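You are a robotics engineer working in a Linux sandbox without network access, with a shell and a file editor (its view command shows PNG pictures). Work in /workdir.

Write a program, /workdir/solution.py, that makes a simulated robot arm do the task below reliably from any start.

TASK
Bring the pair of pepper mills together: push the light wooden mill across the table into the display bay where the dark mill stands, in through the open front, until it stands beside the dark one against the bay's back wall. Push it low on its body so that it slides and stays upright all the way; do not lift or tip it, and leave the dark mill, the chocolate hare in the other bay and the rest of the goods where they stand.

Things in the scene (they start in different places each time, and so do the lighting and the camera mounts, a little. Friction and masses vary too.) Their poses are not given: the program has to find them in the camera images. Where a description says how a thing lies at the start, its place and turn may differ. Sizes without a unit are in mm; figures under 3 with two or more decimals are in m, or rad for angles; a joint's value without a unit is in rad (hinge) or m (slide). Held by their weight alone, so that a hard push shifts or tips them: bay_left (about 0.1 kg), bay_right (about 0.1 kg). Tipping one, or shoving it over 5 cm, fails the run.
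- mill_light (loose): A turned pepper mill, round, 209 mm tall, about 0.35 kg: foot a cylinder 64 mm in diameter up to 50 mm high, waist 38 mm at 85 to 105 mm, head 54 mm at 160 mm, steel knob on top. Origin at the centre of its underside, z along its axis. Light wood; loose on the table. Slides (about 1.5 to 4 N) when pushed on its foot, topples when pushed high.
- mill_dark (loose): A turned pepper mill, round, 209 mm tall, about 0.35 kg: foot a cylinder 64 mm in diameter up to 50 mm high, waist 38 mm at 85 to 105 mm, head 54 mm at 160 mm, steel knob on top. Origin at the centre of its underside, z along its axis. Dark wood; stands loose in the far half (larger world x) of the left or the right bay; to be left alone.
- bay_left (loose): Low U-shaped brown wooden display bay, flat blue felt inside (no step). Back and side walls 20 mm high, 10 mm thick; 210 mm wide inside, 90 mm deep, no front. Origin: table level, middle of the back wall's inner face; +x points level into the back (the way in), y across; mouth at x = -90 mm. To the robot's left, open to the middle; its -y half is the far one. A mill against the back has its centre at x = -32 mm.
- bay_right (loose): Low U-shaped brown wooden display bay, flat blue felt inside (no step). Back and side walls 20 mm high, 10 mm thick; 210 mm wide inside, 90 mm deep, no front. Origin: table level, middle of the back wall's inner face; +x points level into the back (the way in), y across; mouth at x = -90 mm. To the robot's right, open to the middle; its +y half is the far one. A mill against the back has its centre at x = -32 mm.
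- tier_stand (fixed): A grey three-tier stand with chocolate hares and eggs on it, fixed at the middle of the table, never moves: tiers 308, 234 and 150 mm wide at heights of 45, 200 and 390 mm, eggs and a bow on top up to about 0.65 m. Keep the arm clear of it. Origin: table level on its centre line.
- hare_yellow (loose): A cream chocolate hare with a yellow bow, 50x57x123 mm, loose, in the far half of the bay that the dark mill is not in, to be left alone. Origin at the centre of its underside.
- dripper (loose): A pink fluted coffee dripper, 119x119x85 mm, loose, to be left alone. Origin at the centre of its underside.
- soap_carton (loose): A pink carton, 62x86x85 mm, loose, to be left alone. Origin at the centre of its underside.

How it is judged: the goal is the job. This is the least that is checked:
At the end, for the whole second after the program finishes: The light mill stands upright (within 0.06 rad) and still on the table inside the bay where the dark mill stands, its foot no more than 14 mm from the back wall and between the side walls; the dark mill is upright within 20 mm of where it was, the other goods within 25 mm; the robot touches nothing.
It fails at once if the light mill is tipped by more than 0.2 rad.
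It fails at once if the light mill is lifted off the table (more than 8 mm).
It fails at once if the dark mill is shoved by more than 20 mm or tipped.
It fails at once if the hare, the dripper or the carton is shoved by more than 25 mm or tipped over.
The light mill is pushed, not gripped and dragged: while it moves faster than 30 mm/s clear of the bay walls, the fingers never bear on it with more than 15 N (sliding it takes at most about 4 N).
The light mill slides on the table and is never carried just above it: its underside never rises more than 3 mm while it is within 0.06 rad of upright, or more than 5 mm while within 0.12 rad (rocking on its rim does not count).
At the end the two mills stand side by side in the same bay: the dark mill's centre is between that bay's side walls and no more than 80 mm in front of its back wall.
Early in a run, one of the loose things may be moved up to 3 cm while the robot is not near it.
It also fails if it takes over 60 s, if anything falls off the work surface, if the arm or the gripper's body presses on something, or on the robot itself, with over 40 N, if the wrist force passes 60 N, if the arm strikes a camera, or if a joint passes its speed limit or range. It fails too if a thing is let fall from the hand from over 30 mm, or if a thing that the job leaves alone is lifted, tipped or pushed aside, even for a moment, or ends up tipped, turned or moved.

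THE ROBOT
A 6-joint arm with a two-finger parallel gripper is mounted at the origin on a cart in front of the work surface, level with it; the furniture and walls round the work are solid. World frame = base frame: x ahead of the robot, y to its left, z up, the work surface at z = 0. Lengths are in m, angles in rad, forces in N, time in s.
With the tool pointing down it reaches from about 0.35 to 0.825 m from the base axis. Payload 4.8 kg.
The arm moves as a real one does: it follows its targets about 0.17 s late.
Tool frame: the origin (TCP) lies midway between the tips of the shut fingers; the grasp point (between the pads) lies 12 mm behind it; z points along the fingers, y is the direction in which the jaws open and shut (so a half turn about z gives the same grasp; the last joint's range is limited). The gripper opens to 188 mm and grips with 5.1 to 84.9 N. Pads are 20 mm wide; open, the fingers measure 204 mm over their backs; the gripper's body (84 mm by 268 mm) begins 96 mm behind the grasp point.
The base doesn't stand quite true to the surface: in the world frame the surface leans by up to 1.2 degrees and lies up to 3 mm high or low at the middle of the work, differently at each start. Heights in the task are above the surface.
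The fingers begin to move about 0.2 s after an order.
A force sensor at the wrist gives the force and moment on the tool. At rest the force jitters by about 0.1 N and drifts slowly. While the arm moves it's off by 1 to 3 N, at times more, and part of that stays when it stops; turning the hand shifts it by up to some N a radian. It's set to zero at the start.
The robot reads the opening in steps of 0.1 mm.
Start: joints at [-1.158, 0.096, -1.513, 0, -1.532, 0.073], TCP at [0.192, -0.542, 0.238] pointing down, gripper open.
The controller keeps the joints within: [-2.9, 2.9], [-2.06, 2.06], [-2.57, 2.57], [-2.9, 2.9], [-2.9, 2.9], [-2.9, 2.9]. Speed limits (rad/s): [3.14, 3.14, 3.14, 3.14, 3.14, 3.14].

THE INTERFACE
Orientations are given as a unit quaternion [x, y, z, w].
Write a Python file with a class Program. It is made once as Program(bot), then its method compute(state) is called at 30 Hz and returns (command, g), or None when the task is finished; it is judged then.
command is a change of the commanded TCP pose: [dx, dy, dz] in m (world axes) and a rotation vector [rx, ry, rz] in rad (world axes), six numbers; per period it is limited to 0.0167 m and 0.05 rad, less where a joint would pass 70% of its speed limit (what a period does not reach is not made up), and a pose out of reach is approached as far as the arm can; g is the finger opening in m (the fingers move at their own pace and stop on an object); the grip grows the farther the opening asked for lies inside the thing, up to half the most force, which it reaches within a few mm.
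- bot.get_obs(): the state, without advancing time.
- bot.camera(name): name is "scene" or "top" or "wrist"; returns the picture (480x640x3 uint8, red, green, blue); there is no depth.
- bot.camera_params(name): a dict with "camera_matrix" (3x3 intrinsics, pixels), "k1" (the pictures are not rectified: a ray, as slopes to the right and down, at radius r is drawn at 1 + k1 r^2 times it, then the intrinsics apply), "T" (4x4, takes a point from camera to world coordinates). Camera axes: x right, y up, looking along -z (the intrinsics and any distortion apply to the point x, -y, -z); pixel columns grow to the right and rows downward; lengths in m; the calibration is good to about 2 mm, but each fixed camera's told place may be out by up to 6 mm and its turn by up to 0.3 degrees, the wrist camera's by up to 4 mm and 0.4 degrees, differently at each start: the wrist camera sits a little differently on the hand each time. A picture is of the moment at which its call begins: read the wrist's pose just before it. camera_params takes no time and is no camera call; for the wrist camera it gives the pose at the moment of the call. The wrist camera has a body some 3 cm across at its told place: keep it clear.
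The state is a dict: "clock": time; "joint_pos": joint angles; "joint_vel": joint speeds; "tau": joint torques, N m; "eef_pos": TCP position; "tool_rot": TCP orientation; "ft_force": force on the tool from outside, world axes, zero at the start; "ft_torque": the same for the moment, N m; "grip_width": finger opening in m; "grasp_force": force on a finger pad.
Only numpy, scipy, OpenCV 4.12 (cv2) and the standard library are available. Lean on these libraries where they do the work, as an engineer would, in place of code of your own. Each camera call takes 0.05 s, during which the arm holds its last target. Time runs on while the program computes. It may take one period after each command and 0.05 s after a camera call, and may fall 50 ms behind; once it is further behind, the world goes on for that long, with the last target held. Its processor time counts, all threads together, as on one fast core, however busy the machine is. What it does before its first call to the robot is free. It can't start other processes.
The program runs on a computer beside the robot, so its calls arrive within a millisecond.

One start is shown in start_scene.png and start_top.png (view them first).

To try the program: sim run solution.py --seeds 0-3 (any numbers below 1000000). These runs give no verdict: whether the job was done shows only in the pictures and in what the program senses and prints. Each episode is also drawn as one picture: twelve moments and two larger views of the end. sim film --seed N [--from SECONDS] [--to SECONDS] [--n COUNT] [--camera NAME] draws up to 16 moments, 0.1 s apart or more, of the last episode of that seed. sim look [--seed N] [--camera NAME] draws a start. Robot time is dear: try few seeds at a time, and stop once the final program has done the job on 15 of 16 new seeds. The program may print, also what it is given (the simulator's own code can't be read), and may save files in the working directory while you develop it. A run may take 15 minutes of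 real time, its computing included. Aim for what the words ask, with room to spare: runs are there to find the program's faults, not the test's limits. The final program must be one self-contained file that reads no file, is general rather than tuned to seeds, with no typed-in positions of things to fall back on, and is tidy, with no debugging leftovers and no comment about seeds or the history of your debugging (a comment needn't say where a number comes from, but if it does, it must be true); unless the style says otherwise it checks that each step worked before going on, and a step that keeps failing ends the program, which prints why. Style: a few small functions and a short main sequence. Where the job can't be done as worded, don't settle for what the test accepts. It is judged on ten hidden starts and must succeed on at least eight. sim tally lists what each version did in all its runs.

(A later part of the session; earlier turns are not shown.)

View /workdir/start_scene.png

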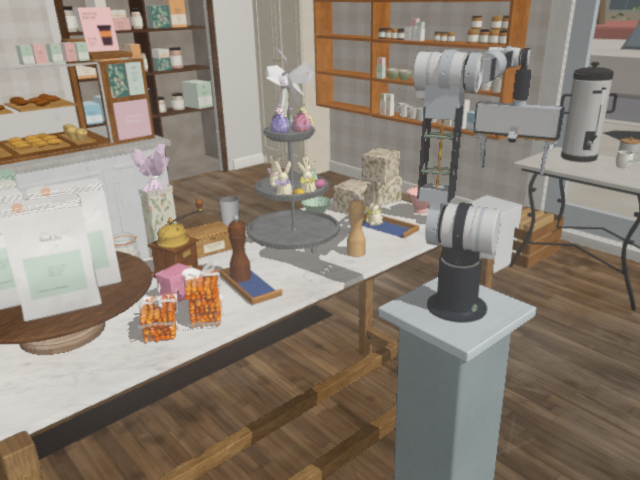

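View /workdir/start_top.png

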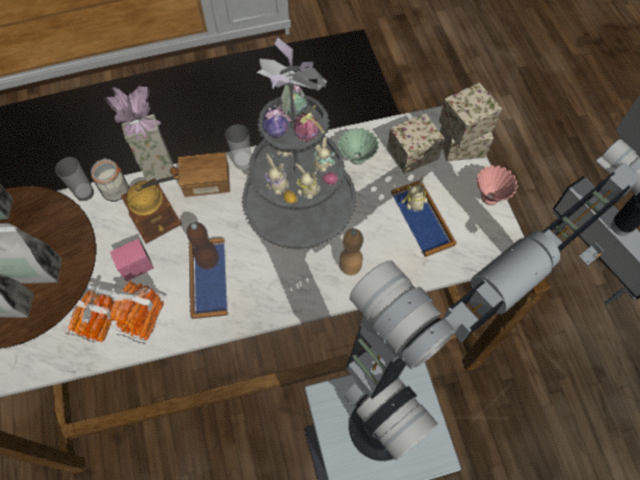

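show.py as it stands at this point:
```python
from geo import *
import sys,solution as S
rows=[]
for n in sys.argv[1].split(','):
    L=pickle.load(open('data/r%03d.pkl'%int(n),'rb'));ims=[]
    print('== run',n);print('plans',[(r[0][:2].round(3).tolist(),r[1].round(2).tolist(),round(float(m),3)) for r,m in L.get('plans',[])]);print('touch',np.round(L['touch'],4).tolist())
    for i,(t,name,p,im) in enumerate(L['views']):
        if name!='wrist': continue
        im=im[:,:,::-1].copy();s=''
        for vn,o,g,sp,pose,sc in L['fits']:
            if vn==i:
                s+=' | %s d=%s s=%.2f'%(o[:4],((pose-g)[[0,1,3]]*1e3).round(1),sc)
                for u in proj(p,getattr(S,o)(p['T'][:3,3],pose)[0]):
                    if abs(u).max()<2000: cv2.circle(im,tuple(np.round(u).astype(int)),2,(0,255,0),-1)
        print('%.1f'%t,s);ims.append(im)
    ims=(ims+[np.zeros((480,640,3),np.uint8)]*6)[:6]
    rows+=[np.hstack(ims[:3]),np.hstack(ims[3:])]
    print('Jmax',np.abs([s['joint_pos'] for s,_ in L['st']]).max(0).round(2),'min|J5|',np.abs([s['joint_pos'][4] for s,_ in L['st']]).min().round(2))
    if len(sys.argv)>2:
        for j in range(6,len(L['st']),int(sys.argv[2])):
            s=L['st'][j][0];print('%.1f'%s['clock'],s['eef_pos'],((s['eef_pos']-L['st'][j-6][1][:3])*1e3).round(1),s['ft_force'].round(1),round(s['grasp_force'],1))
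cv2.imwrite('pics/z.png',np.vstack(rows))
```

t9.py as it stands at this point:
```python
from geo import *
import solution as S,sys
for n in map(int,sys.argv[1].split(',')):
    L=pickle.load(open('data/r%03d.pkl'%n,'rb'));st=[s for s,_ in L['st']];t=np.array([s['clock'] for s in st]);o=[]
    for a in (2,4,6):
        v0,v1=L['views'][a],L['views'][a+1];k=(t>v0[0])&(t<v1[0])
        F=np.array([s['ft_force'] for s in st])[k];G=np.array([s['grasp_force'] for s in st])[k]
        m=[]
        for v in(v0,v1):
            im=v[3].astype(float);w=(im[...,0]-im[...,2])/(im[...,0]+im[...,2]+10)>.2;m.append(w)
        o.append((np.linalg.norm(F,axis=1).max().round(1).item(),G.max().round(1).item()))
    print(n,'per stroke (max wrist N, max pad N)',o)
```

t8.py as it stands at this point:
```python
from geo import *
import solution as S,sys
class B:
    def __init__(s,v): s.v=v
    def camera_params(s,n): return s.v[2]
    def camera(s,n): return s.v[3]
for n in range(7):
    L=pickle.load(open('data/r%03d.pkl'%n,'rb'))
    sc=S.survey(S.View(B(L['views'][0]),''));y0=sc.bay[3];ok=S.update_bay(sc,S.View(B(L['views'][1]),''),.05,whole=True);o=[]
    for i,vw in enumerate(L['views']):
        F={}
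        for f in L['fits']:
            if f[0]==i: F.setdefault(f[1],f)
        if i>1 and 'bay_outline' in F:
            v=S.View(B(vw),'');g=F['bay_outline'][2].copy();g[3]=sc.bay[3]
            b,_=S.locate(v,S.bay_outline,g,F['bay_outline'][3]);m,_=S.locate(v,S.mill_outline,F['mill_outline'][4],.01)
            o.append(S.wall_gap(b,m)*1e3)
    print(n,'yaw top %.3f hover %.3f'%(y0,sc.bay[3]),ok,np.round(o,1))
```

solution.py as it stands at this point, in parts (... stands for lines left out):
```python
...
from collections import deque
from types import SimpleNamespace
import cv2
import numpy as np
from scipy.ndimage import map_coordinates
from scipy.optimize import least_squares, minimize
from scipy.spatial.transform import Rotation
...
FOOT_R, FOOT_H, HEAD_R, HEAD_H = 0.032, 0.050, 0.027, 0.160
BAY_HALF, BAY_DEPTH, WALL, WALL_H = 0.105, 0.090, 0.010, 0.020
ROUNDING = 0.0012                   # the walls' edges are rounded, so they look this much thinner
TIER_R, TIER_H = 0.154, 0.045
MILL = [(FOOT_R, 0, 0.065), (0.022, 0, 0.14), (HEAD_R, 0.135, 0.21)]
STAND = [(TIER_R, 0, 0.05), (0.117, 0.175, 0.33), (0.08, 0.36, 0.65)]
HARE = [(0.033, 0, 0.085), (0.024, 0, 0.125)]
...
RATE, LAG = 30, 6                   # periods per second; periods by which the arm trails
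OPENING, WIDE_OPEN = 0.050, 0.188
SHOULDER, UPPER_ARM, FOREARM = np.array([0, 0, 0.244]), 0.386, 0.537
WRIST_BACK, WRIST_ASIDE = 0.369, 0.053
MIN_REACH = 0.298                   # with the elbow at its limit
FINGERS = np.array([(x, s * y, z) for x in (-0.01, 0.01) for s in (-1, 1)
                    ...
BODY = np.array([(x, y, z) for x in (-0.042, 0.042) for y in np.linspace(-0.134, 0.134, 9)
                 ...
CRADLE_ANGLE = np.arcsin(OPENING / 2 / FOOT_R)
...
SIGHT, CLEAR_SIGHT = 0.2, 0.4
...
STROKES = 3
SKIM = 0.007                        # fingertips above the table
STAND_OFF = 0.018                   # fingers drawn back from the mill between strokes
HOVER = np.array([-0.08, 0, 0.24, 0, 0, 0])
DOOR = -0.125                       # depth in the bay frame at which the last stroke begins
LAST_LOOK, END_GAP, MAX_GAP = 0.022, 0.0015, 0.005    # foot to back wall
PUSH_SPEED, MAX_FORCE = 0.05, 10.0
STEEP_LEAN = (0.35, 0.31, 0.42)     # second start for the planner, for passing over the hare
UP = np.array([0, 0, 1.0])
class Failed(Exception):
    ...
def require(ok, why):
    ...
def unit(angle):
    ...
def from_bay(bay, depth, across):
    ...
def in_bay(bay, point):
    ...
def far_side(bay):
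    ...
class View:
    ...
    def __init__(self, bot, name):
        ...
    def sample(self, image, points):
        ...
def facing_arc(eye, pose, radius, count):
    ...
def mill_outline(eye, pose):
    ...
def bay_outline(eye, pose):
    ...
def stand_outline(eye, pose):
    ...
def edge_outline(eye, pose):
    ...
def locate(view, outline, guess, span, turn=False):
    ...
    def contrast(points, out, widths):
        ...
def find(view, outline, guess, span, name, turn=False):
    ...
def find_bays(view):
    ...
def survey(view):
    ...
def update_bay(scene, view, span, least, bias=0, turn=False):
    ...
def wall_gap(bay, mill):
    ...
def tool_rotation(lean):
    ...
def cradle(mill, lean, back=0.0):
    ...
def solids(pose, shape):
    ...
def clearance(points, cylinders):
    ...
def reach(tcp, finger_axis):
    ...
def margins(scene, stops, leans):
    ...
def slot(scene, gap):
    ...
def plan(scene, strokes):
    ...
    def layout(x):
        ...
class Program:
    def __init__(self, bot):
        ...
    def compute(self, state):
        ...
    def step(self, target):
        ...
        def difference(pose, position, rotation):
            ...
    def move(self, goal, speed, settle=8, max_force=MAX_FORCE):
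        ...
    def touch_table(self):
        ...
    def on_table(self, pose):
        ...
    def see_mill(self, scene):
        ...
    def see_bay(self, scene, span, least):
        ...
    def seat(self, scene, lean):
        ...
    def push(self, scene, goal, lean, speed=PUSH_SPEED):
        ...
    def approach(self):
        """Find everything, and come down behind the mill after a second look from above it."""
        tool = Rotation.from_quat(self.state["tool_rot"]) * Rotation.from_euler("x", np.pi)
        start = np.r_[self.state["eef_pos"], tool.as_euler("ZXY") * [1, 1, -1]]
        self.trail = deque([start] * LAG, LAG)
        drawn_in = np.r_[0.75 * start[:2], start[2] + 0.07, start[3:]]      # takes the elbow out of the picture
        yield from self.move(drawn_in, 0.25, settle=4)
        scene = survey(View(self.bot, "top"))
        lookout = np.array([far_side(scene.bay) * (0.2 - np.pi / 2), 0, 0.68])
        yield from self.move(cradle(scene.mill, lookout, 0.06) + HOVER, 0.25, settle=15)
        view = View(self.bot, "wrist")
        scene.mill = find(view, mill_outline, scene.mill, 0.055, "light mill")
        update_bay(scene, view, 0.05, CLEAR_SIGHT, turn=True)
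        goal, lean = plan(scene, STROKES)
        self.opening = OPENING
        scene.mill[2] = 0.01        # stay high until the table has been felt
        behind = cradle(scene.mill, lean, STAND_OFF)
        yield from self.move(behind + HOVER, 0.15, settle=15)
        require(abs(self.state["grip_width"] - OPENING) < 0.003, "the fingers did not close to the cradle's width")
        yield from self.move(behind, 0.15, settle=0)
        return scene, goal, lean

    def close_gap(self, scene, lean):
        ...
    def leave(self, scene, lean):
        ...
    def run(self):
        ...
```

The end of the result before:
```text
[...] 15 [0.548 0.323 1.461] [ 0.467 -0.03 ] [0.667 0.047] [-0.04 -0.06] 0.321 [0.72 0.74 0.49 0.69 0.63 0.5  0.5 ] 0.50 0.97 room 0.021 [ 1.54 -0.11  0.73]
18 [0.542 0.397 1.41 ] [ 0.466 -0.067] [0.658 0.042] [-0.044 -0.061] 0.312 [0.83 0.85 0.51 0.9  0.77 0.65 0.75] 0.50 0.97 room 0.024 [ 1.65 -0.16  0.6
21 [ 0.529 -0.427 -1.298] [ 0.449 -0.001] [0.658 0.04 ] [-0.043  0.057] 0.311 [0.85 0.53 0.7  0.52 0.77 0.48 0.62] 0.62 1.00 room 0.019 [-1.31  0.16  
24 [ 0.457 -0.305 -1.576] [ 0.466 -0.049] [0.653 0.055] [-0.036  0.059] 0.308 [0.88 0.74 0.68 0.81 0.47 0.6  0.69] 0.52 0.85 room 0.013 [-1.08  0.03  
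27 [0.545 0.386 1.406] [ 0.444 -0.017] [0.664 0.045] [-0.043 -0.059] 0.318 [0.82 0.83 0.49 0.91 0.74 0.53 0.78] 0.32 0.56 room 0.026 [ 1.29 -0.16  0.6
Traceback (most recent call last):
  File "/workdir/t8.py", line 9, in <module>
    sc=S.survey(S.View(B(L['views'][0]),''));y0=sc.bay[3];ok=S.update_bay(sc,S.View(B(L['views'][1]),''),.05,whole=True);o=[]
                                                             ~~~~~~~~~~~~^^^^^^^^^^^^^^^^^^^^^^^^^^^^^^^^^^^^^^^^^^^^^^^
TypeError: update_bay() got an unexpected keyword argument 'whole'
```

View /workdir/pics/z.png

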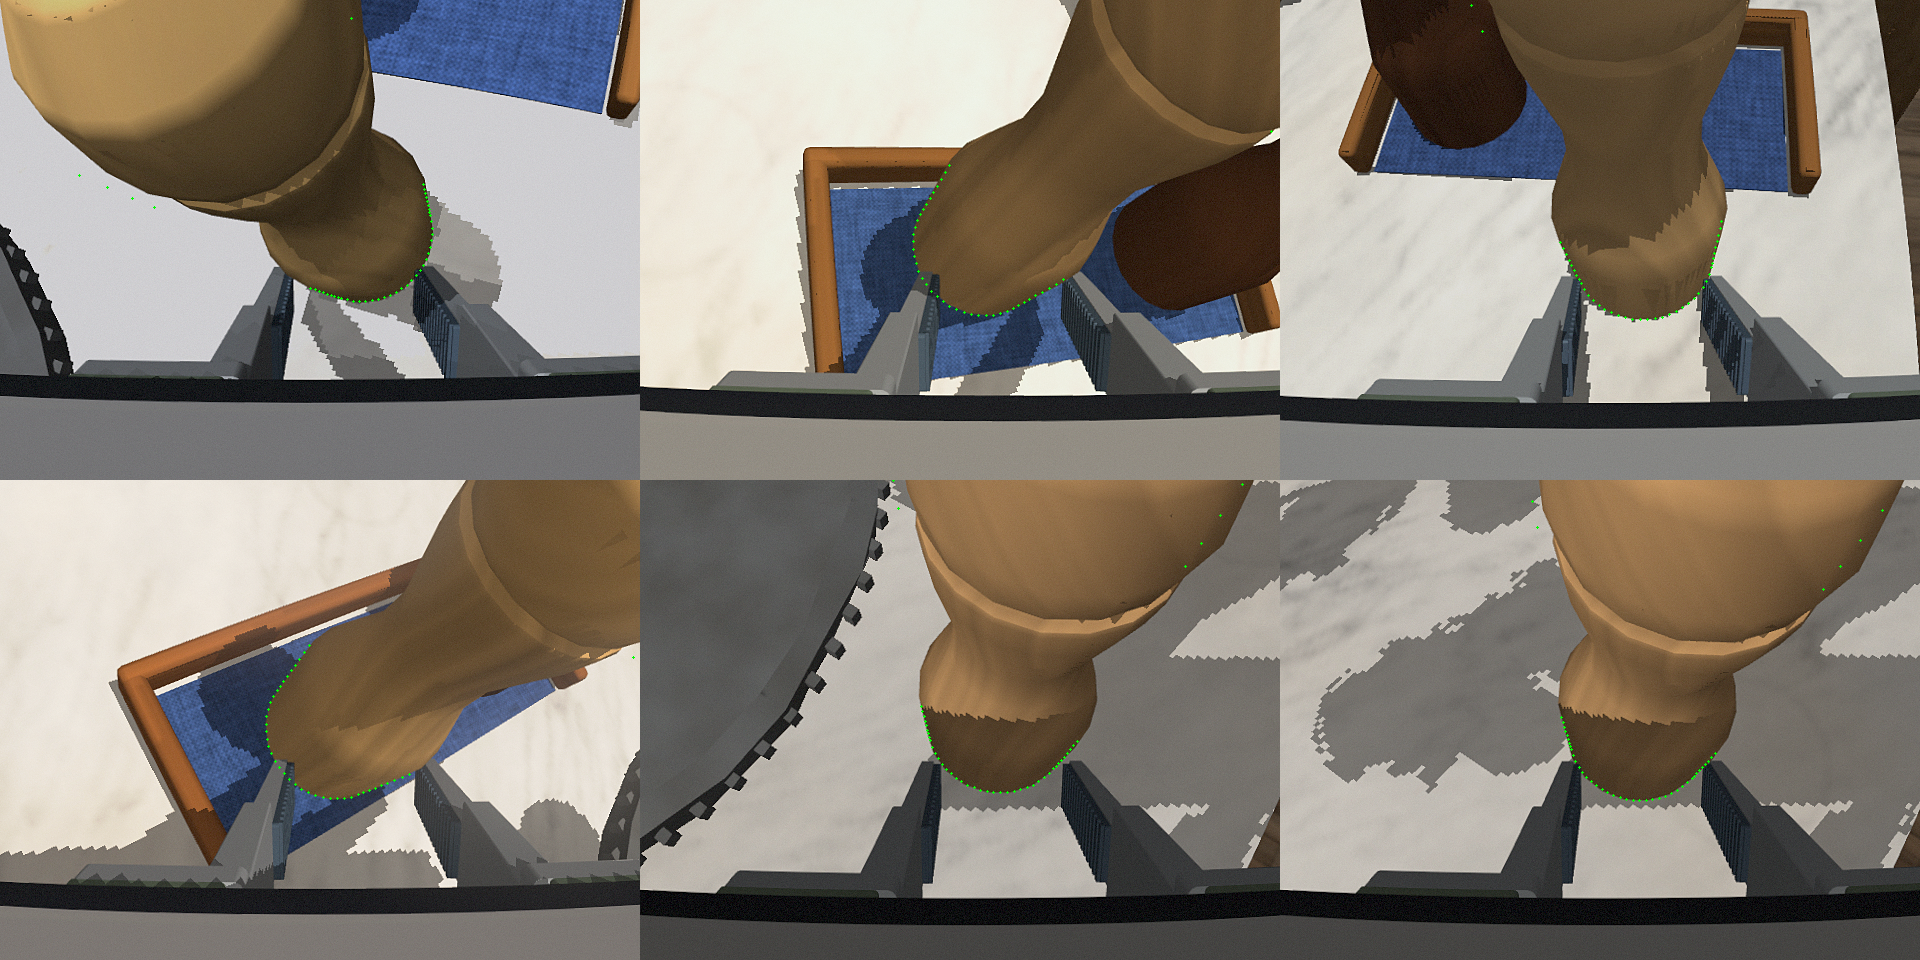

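```bash
cd /workdir; sed -i 's/behind + HOVER, 0.15, settle=15)/behind + HOVER, 0.15, settle=20)/' solution.py; sed -i 's/.05,whole=True/.05,.4,turn=True/' t8.py; python3 t8.py; cat solution.py wrap.txt > dev.py; sim run dev.py --seeds 110-110 | grep -v drawn; sim run dev.py --seeds 114-114 | grep -v drawn; python3 show.py 14,15; python3 t9.py 14,15
```

View /workdir/pics/z.png

```text
0 yaw top -1.373 hover -1.373 True [97.7 10.8  1.7  0.3  0.7]
1 yaw top 1.461 hover 1.470 True [94.8 15.3]
2 yaw top -1.299 hover -1.298 True [84.2 12.9  0.5  0.6]
3 yaw top -1.572 hover -1.566 True [80.2  9.8  0.2 -0.5]
4 yaw top 1.461 hover 1.464 True [91.6 14.4  0.5  0.8]
5 yaw top 1.409 hover 1.409 False [97.7 11.3  1.9  1.8  2.3  2.7]
6 yaw top 1.496 hover 1.515 True [97.6 15.8  0.8  0. ]
seed 110: ran (37.98 s, 1.05 s of it while the program computed)
  peaks (forces smoothed over 0.04 s; joint_speed as a share of its limit): {'wrist_N': 6.39, 'joint_speed': 0.51}
  printed:
    Done: the mill stands 0.5 mm from the back wall
    log 14
1 run
seed 114: ran (36.19 s, 1.36 s of it while the program computed)
  peaks (forces smoothed over 0.04 s; joint_speed as a share of its limit): {'wrist_N': 4.45, 'joint_speed': 0.35}
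  printed:
    Done: the mill stands 1.4 mm from the back wall
    log 15
1 run
== run 14
plans [([0.45, -0.174], [-0.99, 0.0, 0.51], 0.016), ([0.47, -0.244], [-1.16, 0.07, 0.52], 0.025), ([0.492, -0.333], [-1.29, 0.17, 0.59], 0.028)]
touch [[0.3895, 0.0225, -0.0017], [0.399, -0.1356, -0.0032], [0.4249, -0.2005, -0.0032]]
4.6  | mill d=[ 21.9 -17.    0. ] s=0.88 | bay_ d=[14.6  2.1  4.7] s=0.58 | mill d=[-0.9 -1.6  0. ] s=0.66
13.7  | mill d=[-1.2  0.1  0. ] s=0.82
17.8  | mill d=[-3.1  3.   0. ] s=0.85
22.7  | mill d=[-2.7  2.8  0. ] s=0.85
25.0  | mill d=[-3.5  3.3  0. ] s=0.70 | bay_ d=[ 0.2 -5.   0. ] s=0.19
29.3  | mill d=[-2.1  2.3  0. ] s=0.70
31.5  | mill d=[-2.1  3.4  0. ] s=0.87 | bay_ d=[-1.2 -3.9  0. ] s=0.50 | mill d=[2.8 3.1 0. ] s=0.72
33.5  | mill d=[-2.1  3.6  0. ] s=0.90 | bay_ d=[-0.3  0.3  0. ] s=0.48 | mill d=[-0.1 -0.1  0. ] s=0.76
36.6  | bay_ d=[-0.2  3.6  0. ] s=0.51 | mill d=[-2.   2.6  0. ] s=0.97 | mill d=[-1.8  2.3  0. ] s=0.94
Jmax [1.15 0.94 2.53 0.84 1.85 2.29] min|J5| 0.59
== run 15
plans [([0.424, 0.121], [1.32, -0.15, 0.75], 0.017), ([0.435, 0.177], [1.19, -0.14, 0.72], 0.025), ([0.454, 0.261], [1.34, -0.29, 0.58], 0.025)]
touch [[0.4091, -0.0178, -0.0034], [0.3751, 0.0849, -0.0052], [0.3958, 0.128, -0.0056]]
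4.7  | mill d=[  7.5 -21.2   0. ] s=0.91 | bay_ d=[ 6.5  2.7 18.8] s=0.73 | mill d=[-2.3  3.7  0. ] s=0.69
13.9  | mill d=[0.4 0.  0. ] s=0.71
16.7  | mill d=[ 0.9 -1.8  0. ] s=0.71
21.5  | mill d=[ 1.8 -0.3  0. ] s=0.72
23.4  | mill d=[ 0.9 -0.8  0. ] s=0.75 | bay_ d=[2.  6.8 0. ] s=0.50 | mill d=[ 2.1 -1.3  0. ] s=0.33
27.8  | mill d=[ 1.6 -0.9  0. ] s=0.72
29.9  | mill d=[ 1.6 -1.6  0. ] s=0.77 | bay_ d=[-0.1 -0.1  0. ] s=0.48 | mill d=[ 2.9 -3.1  0. ] s=0.39
31.7  | mill d=[ 1.6 -2.   0. ] s=0.67 | bay_ d=[0.2 0.4 0. ] s=0.35 | mill d=[ 2.9 -3.6  0. ] s=0.64
34.8  | bay_ d=[ 2.6 -2.1  0. ] s=0.44 | mill d=[ 1.8 -1.5  0. ] s=0.71 | mill d=[ 1.  -1.4  0. ] s=0.82
Jmax [1.16 0.77 2.49 0.91 1.79 2.37] min|J5| 0.63
14 per stroke (max wrist N, max pad N) [(3.0, 0.7), (3.0, 0.9), (2.6, 0.7)]
15 per stroke (max wrist N, max pad N) [(3.8, 0.6), (2.9, 1.3), (2.8, 0.9)]
```

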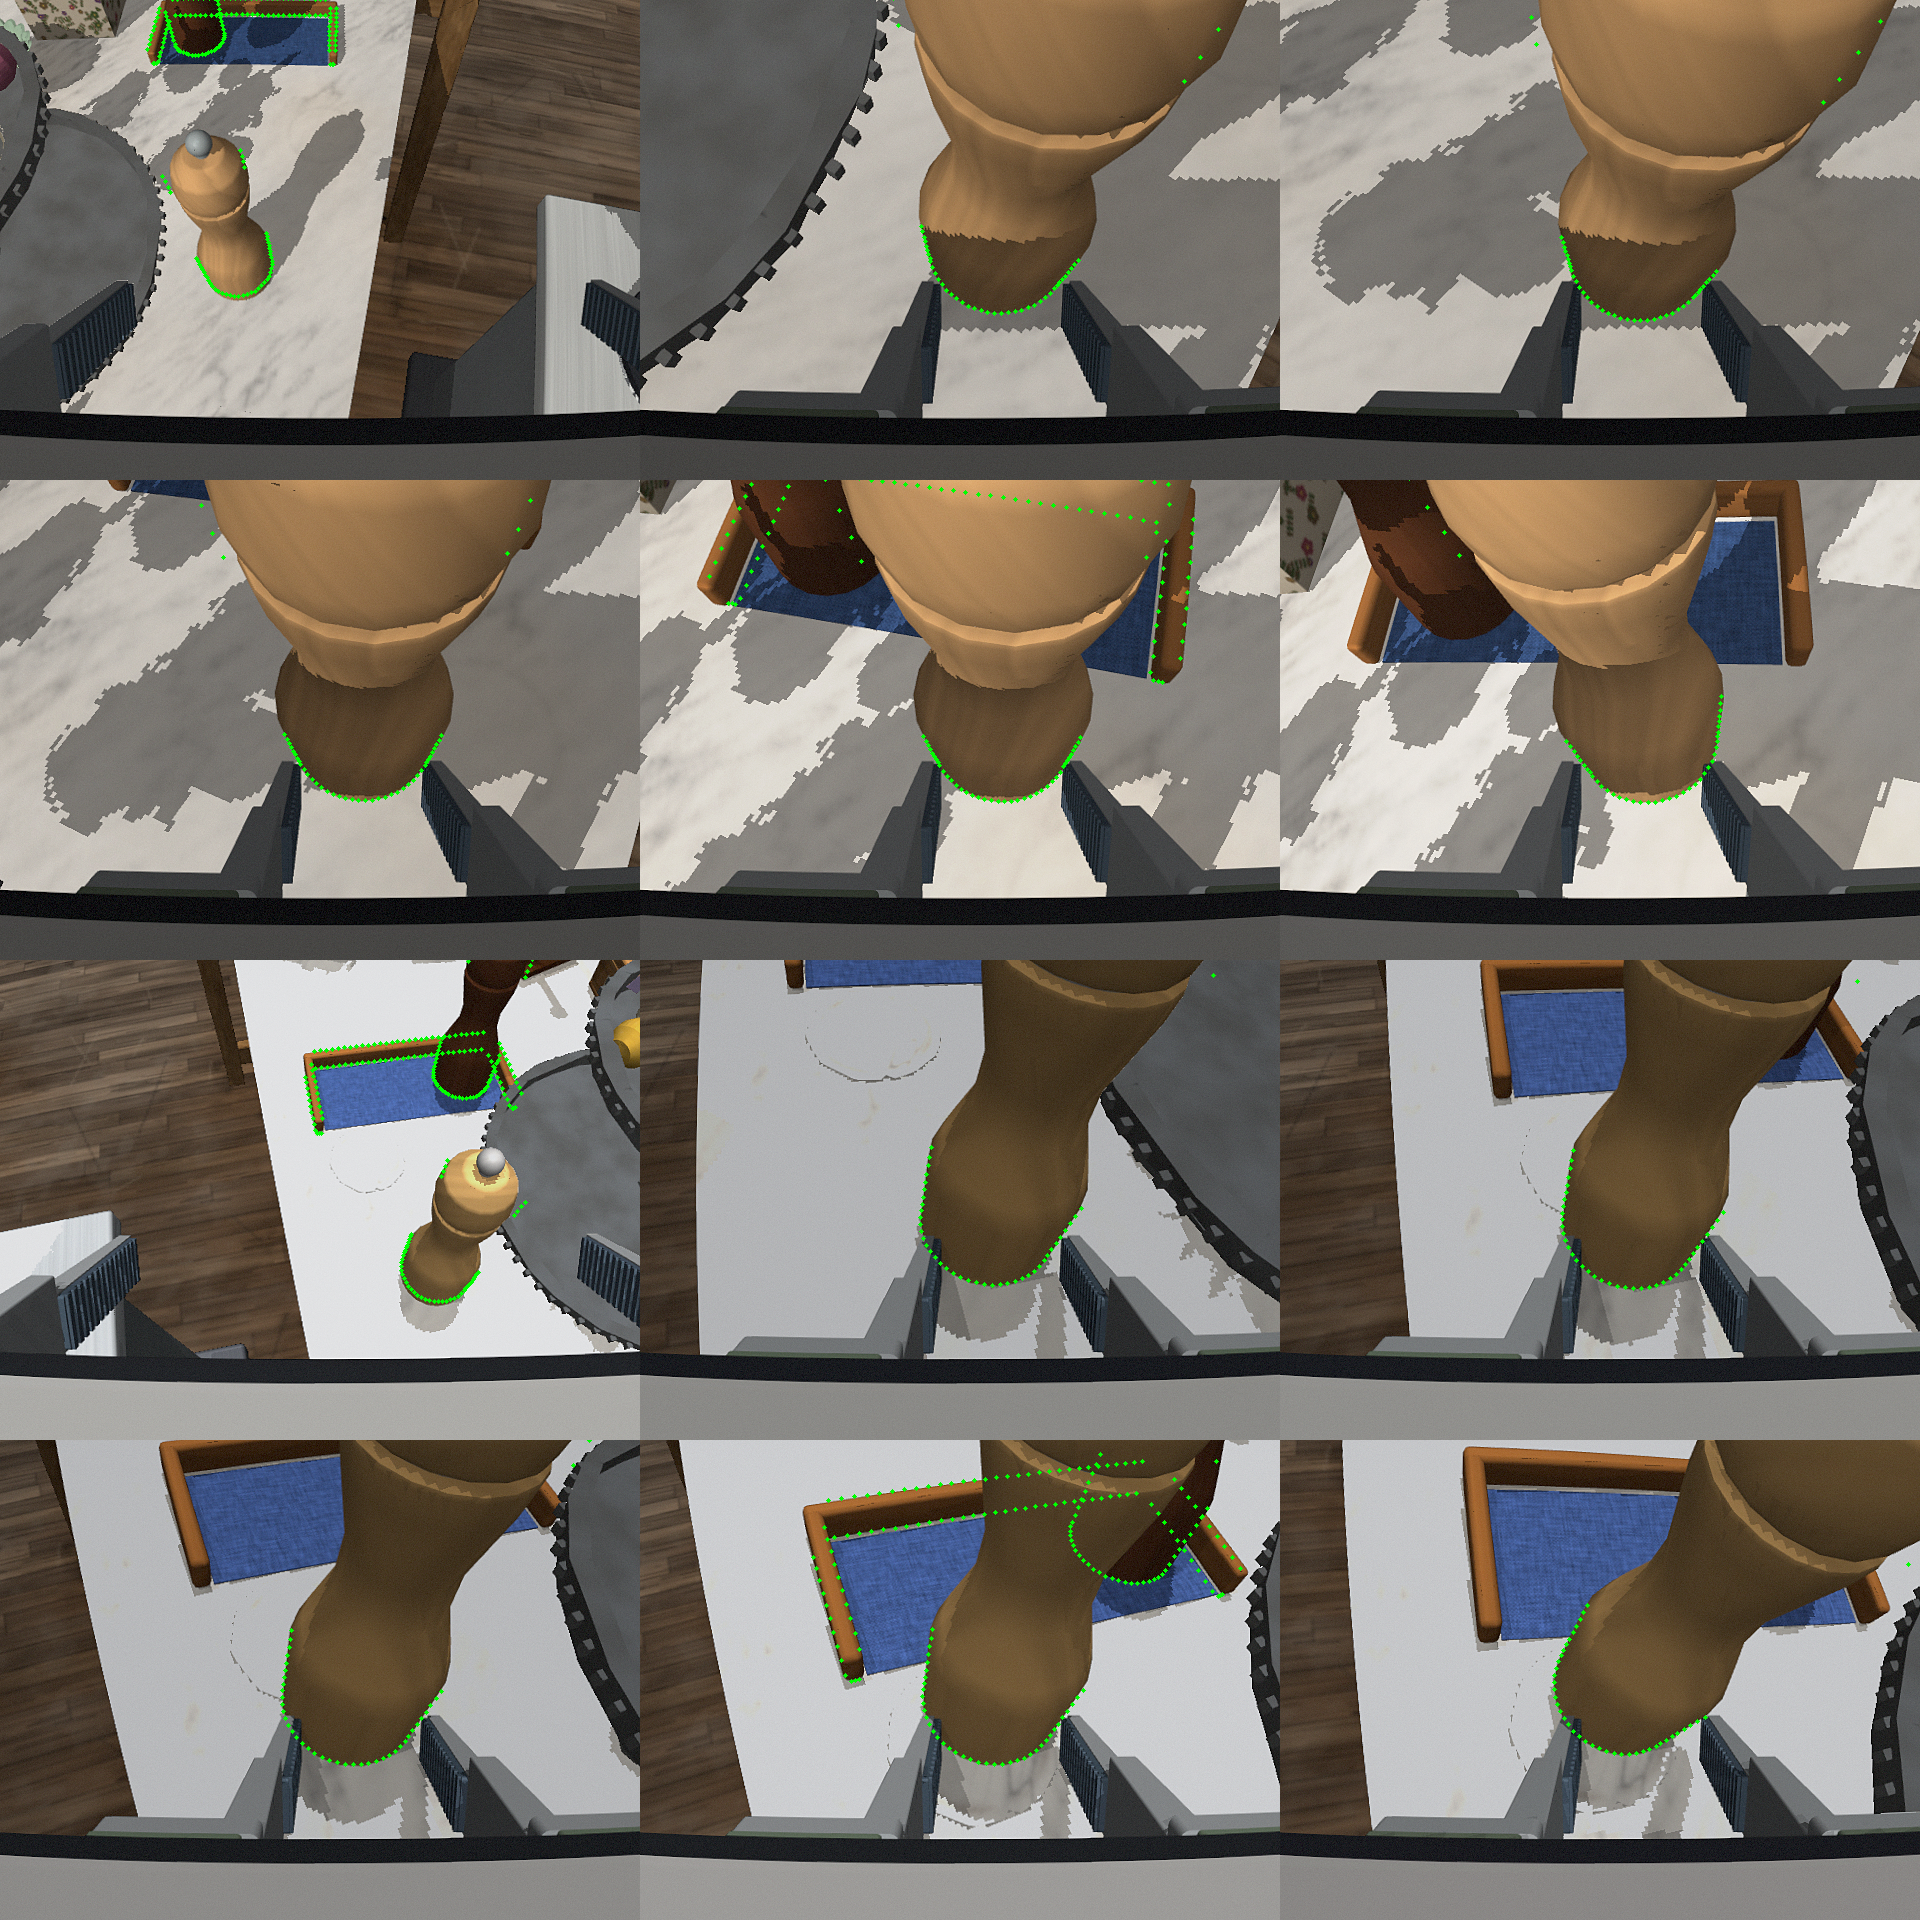

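```bash
cd /workdir; for r in 200-203 204-207; do sim run solution.py --seeds $r | grep -v -e drawn -e printed; done
```

```text
seed 200: ran (36.57 s, 0.9 s of it while the program computed)
  peaks (forces smoothed over 0.04 s; joint_speed as a share of its limit): {'wrist_N': 6.41, 'joint_speed': 0.5}
    Done: the mill stands 0.5 mm from the back wall
seed 201: ran (39.78 s, 1.07 s of it while the program computed)
  peaks (forces smoothed over 0.04 s; joint_speed as a share of its limit): {'wrist_N': 5.13, 'joint_speed': 0.41}
    Done: the mill stands 2.3 mm from the back wall
seed 202: ran (39.81 s, 0.91 s of it while the program computed)
  peaks (forces smoothed over 0.04 s; joint_speed as a share of its limit): {'wrist_N': 5.99, 'joint_speed': 0.49}
    Done: the mill stands 1.8 mm from the back wall
seed 203: ran (37.03 s, 0.76 s of it while the program computed)
  peaks (forces smoothed over 0.04 s; joint_speed as a share of its limit): {'wrist_N': 4.25, 'joint_speed': 0.36}
    Done: the mill stands 1.8 mm from the back wall
4 run
seed 204: ran (38.25 s, 0.72 s of it while the program computed)
  peaks (forces smoothed over 0.04 s; joint_speed as a share of its limit): {'wrist_N': 5.27, 'joint_speed': 0.38}
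    Done: the mill stands 2.1 mm from the back wall
seed 205: ran (38.16 s, 1.12 s of it while the program computed)
  peaks (forces smoothed over 0.04 s; joint_speed as a share of its limit): {'wrist_N': 6.34, 'joint_speed': 0.39}
    Done: the mill stands 0.5 mm from the back wall
seed 206: ran (39.38 s, 1.22 s of it while the program computed)
  peaks (forces smoothed over 0.04 s; joint_speed as a share of its limit): {'wrist_N': 8.66, 'joint_speed': 0.41}
    Done: the mill stands 1.3 mm from the back wall
seed 207: ran (37.6 s, 0.83 s of it while the program computed)
  peaks (forces smoothed over 0.04 s; joint_speed as a share of its limit): {'wrist_N': 5.49, 'joint_speed': 0.4}
    Done: the mill stands 1.7 mm from the back wall
4 run
```

```bash
cd /workdir; for r in 208-211 212-215; do sim run solution.py --seeds $r | grep -v -e drawn -e printed; done; sim tally | tail -3; python3 -c "
import cv2,numpy as np,glob
I=[cv2.resize(cv2.imread(glob.glob('pics/film_*_%d.png'%s)[0])[675:],None,fx=.6,fy=.6,interpolation=cv2.INTER_AREA) for s in range(200,216)];I+=[I[0]*0]*2
cv2.imwrite('pics/z.png',np.vstack([np.hstack(I[i:i+3]) for i in range(0,18,3)]))"; grep -n -i -e seed -e debug -e "open(" solution.py; wc -l solution.py
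```

View /workdir/pics/z.png

```text
seed 208: ran (35.75 s, 0.95 s of it while the program computed)
  peaks (forces smoothed over 0.04 s; joint_speed as a share of its limit): {'wrist_N': 6.63, 'joint_speed': 0.48}
    Done: the mill stands -0.1 mm from the back wall
seed 209: ran (34.43 s, 0.93 s of it while the program computed)
  peaks (forces smoothed over 0.04 s; joint_speed as a share of its limit): {'wrist_N': 4.95, 'joint_speed': 0.47}
    Done: the mill stands 1.5 mm from the back wall
seed 210: ran (36.92 s, 0.85 s of it while the program computed)
  peaks (forces smoothed over 0.04 s; joint_speed as a share of its limit): {'wrist_N': 5.15, 'joint_speed': 0.35}
    Done: the mill stands 1.4 mm from the back wall
seed 211: ran (33.68 s, 0.78 s of it while the program computed)
  peaks (forces smoothed over 0.04 s; joint_speed as a share of its limit): {'wrist_N': 8.46, 'joint_speed': 0.31}
    Done: the mill stands 0.9 mm from the back wall
4 run
seed 212: ran (38.18 s, 0.98 s of it while the program computed)
  peaks (forces smoothed over 0.04 s; joint_speed as a share of its limit): {'wrist_N': 6.48, 'joint_speed': 0.49}
    Done: the mill stands 1.0 mm from the back wall
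seed 213: ran (36.07 s, 1.13 s of it while the program computed)
  peaks (forces smoothed over 0.04 s; joint_speed as a share of its limit): {'wrist_N': 6.12, 'joint_speed': 0.35}
    Done: the mill stands 0.9 mm from the back wall
seed 214: ran (37.06 s, 0.76 s of it while the program computed)
  peaks (forces smoothed over 0.04 s; joint_speed as a share of its limit): {'wrist_N': 4.67, 'joint_speed': 0.38}
    Done: the mill stands -0.6 mm from the back wall
seed 215: ran (38.63 s, 0.92 s of it while the program computed)
  peaks (forces smoothed over 0.04 s; joint_speed as a share of its limit): {'wrist_N': 7.53, 'joint_speed': 0.49}
    Done: the mill stands 2.7 mm from the back wall
4 run
version 10, dev.py: 2 runs, on seeds 110,114; peak wrist force 6 N, highest fall 0 mm, largest shift of a thing to be left alone 0 mm
version 11, dev.py: 2 runs, on seeds 110,114; peak wrist force 6 N, highest fall 0 mm, largest shift of a thing to be left alone 0 mm
version 12, solution.py as it stands: 16 runs, on seeds 200-215; peak wrist force 9 N, highest fall 0 mm, largest shift of a thing to be left alone 0 mm
462 solution.py
```

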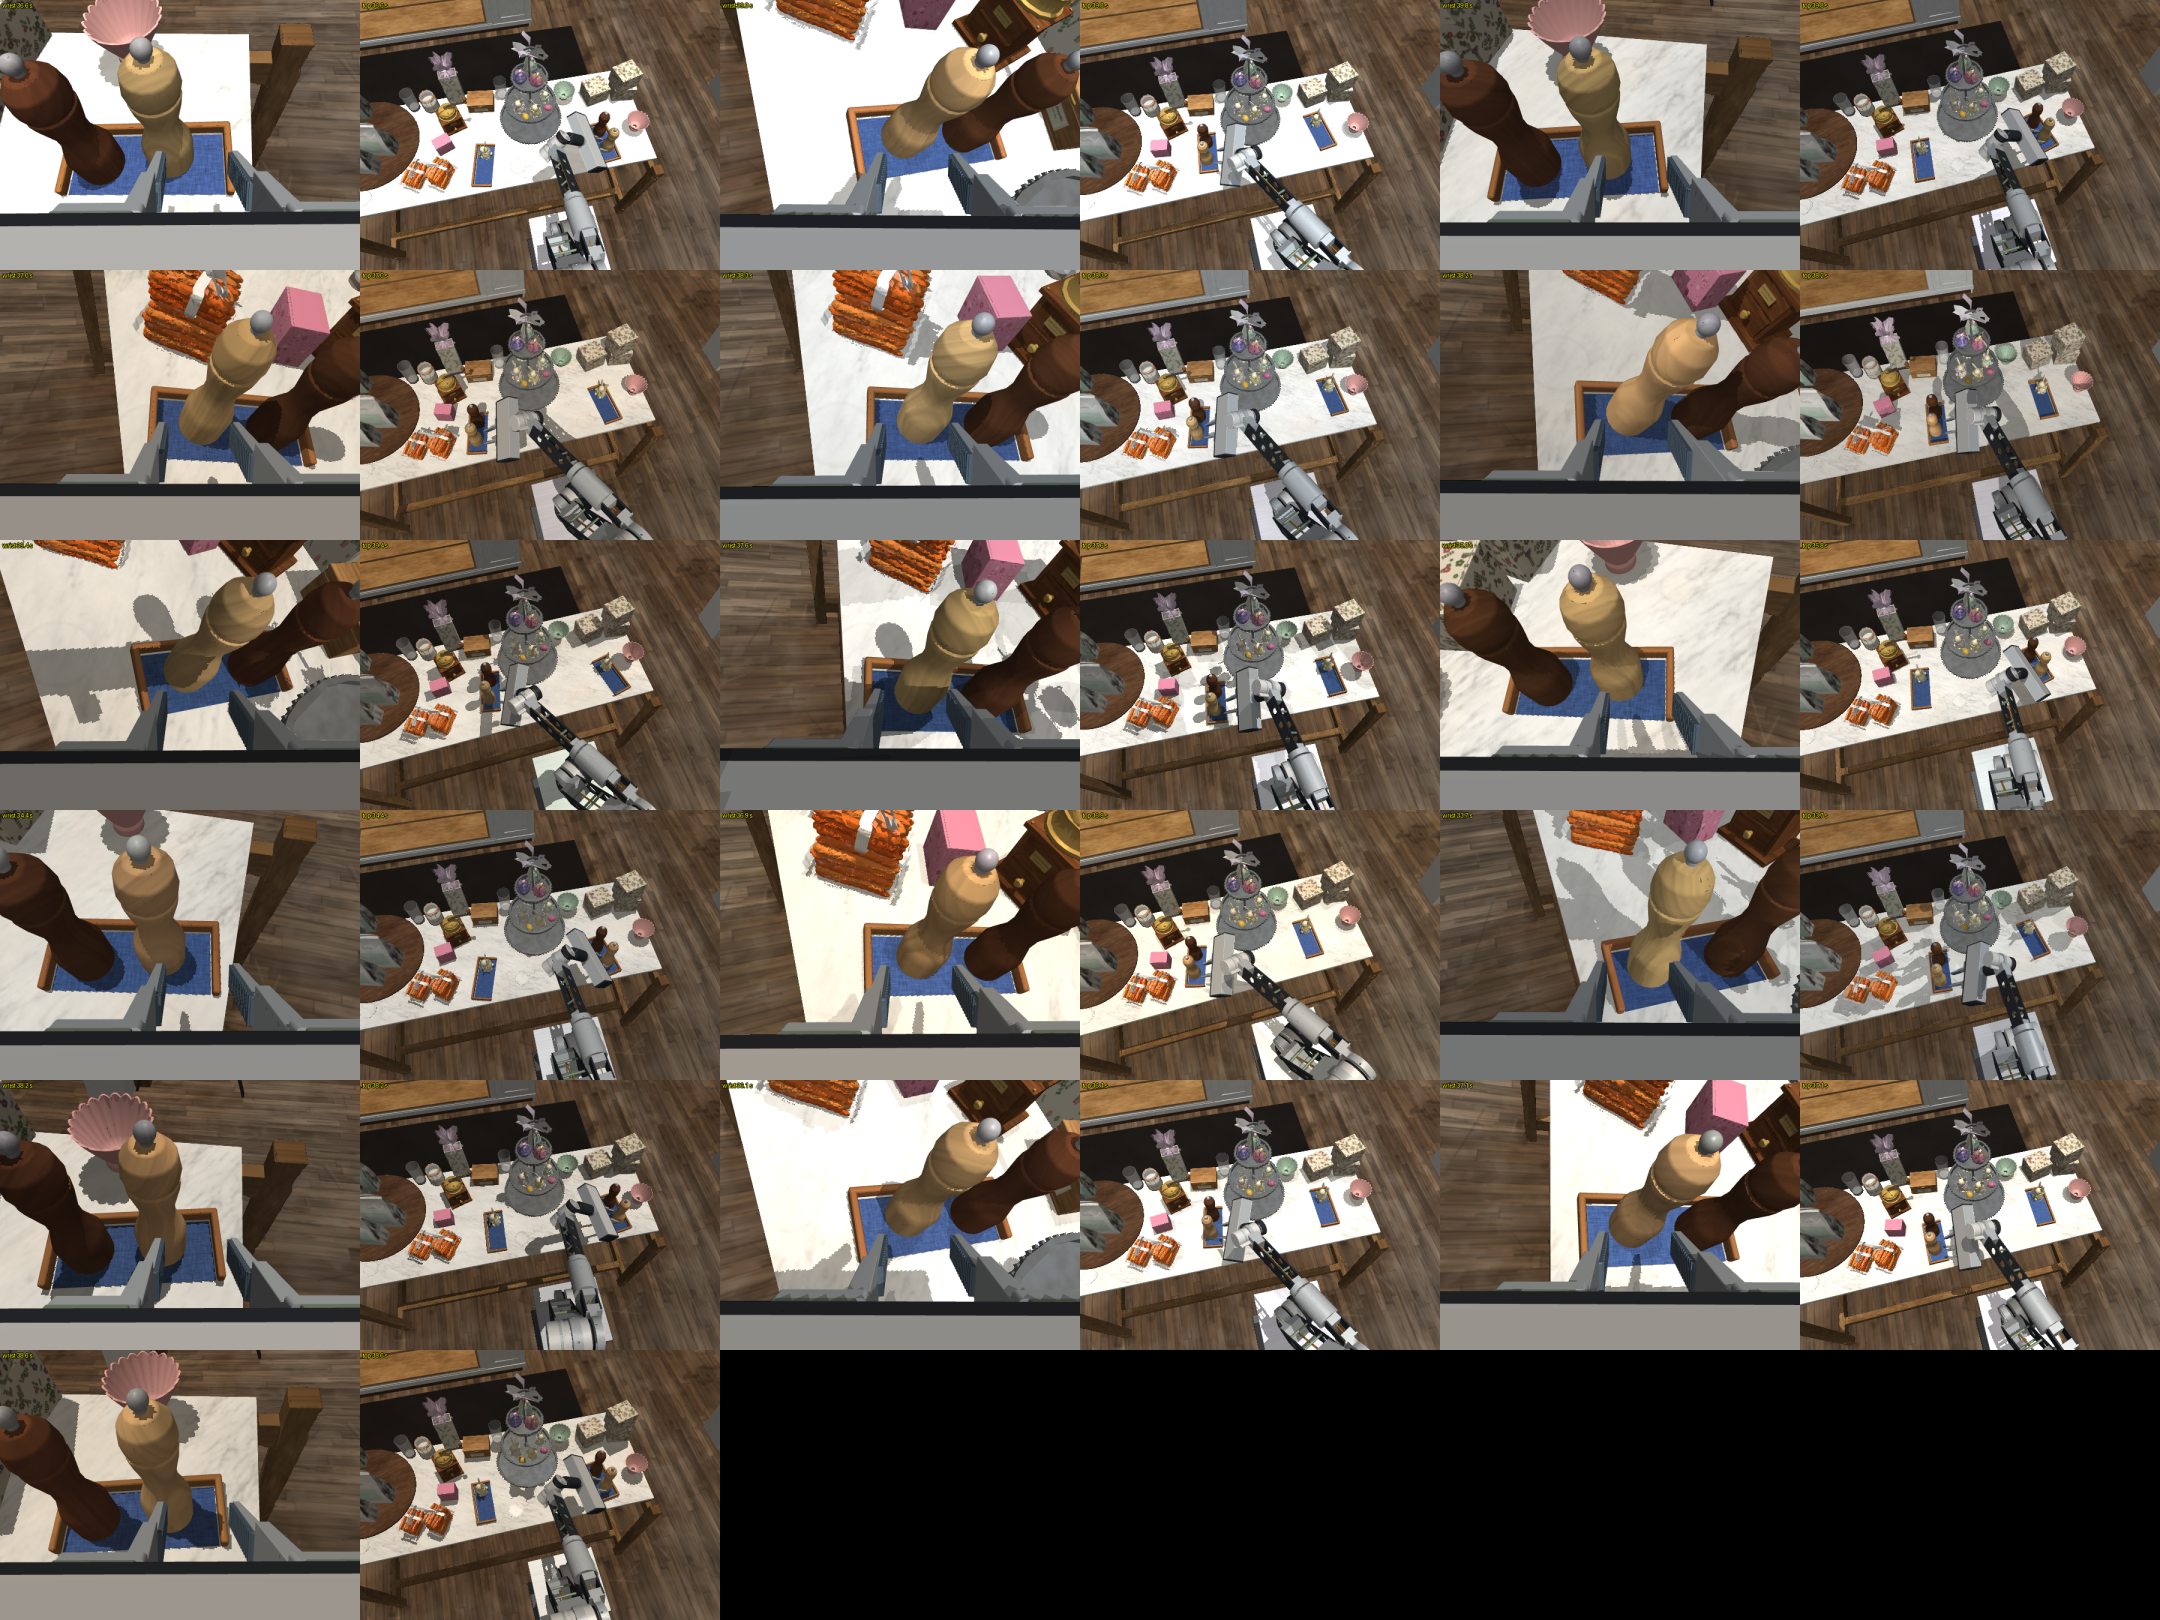

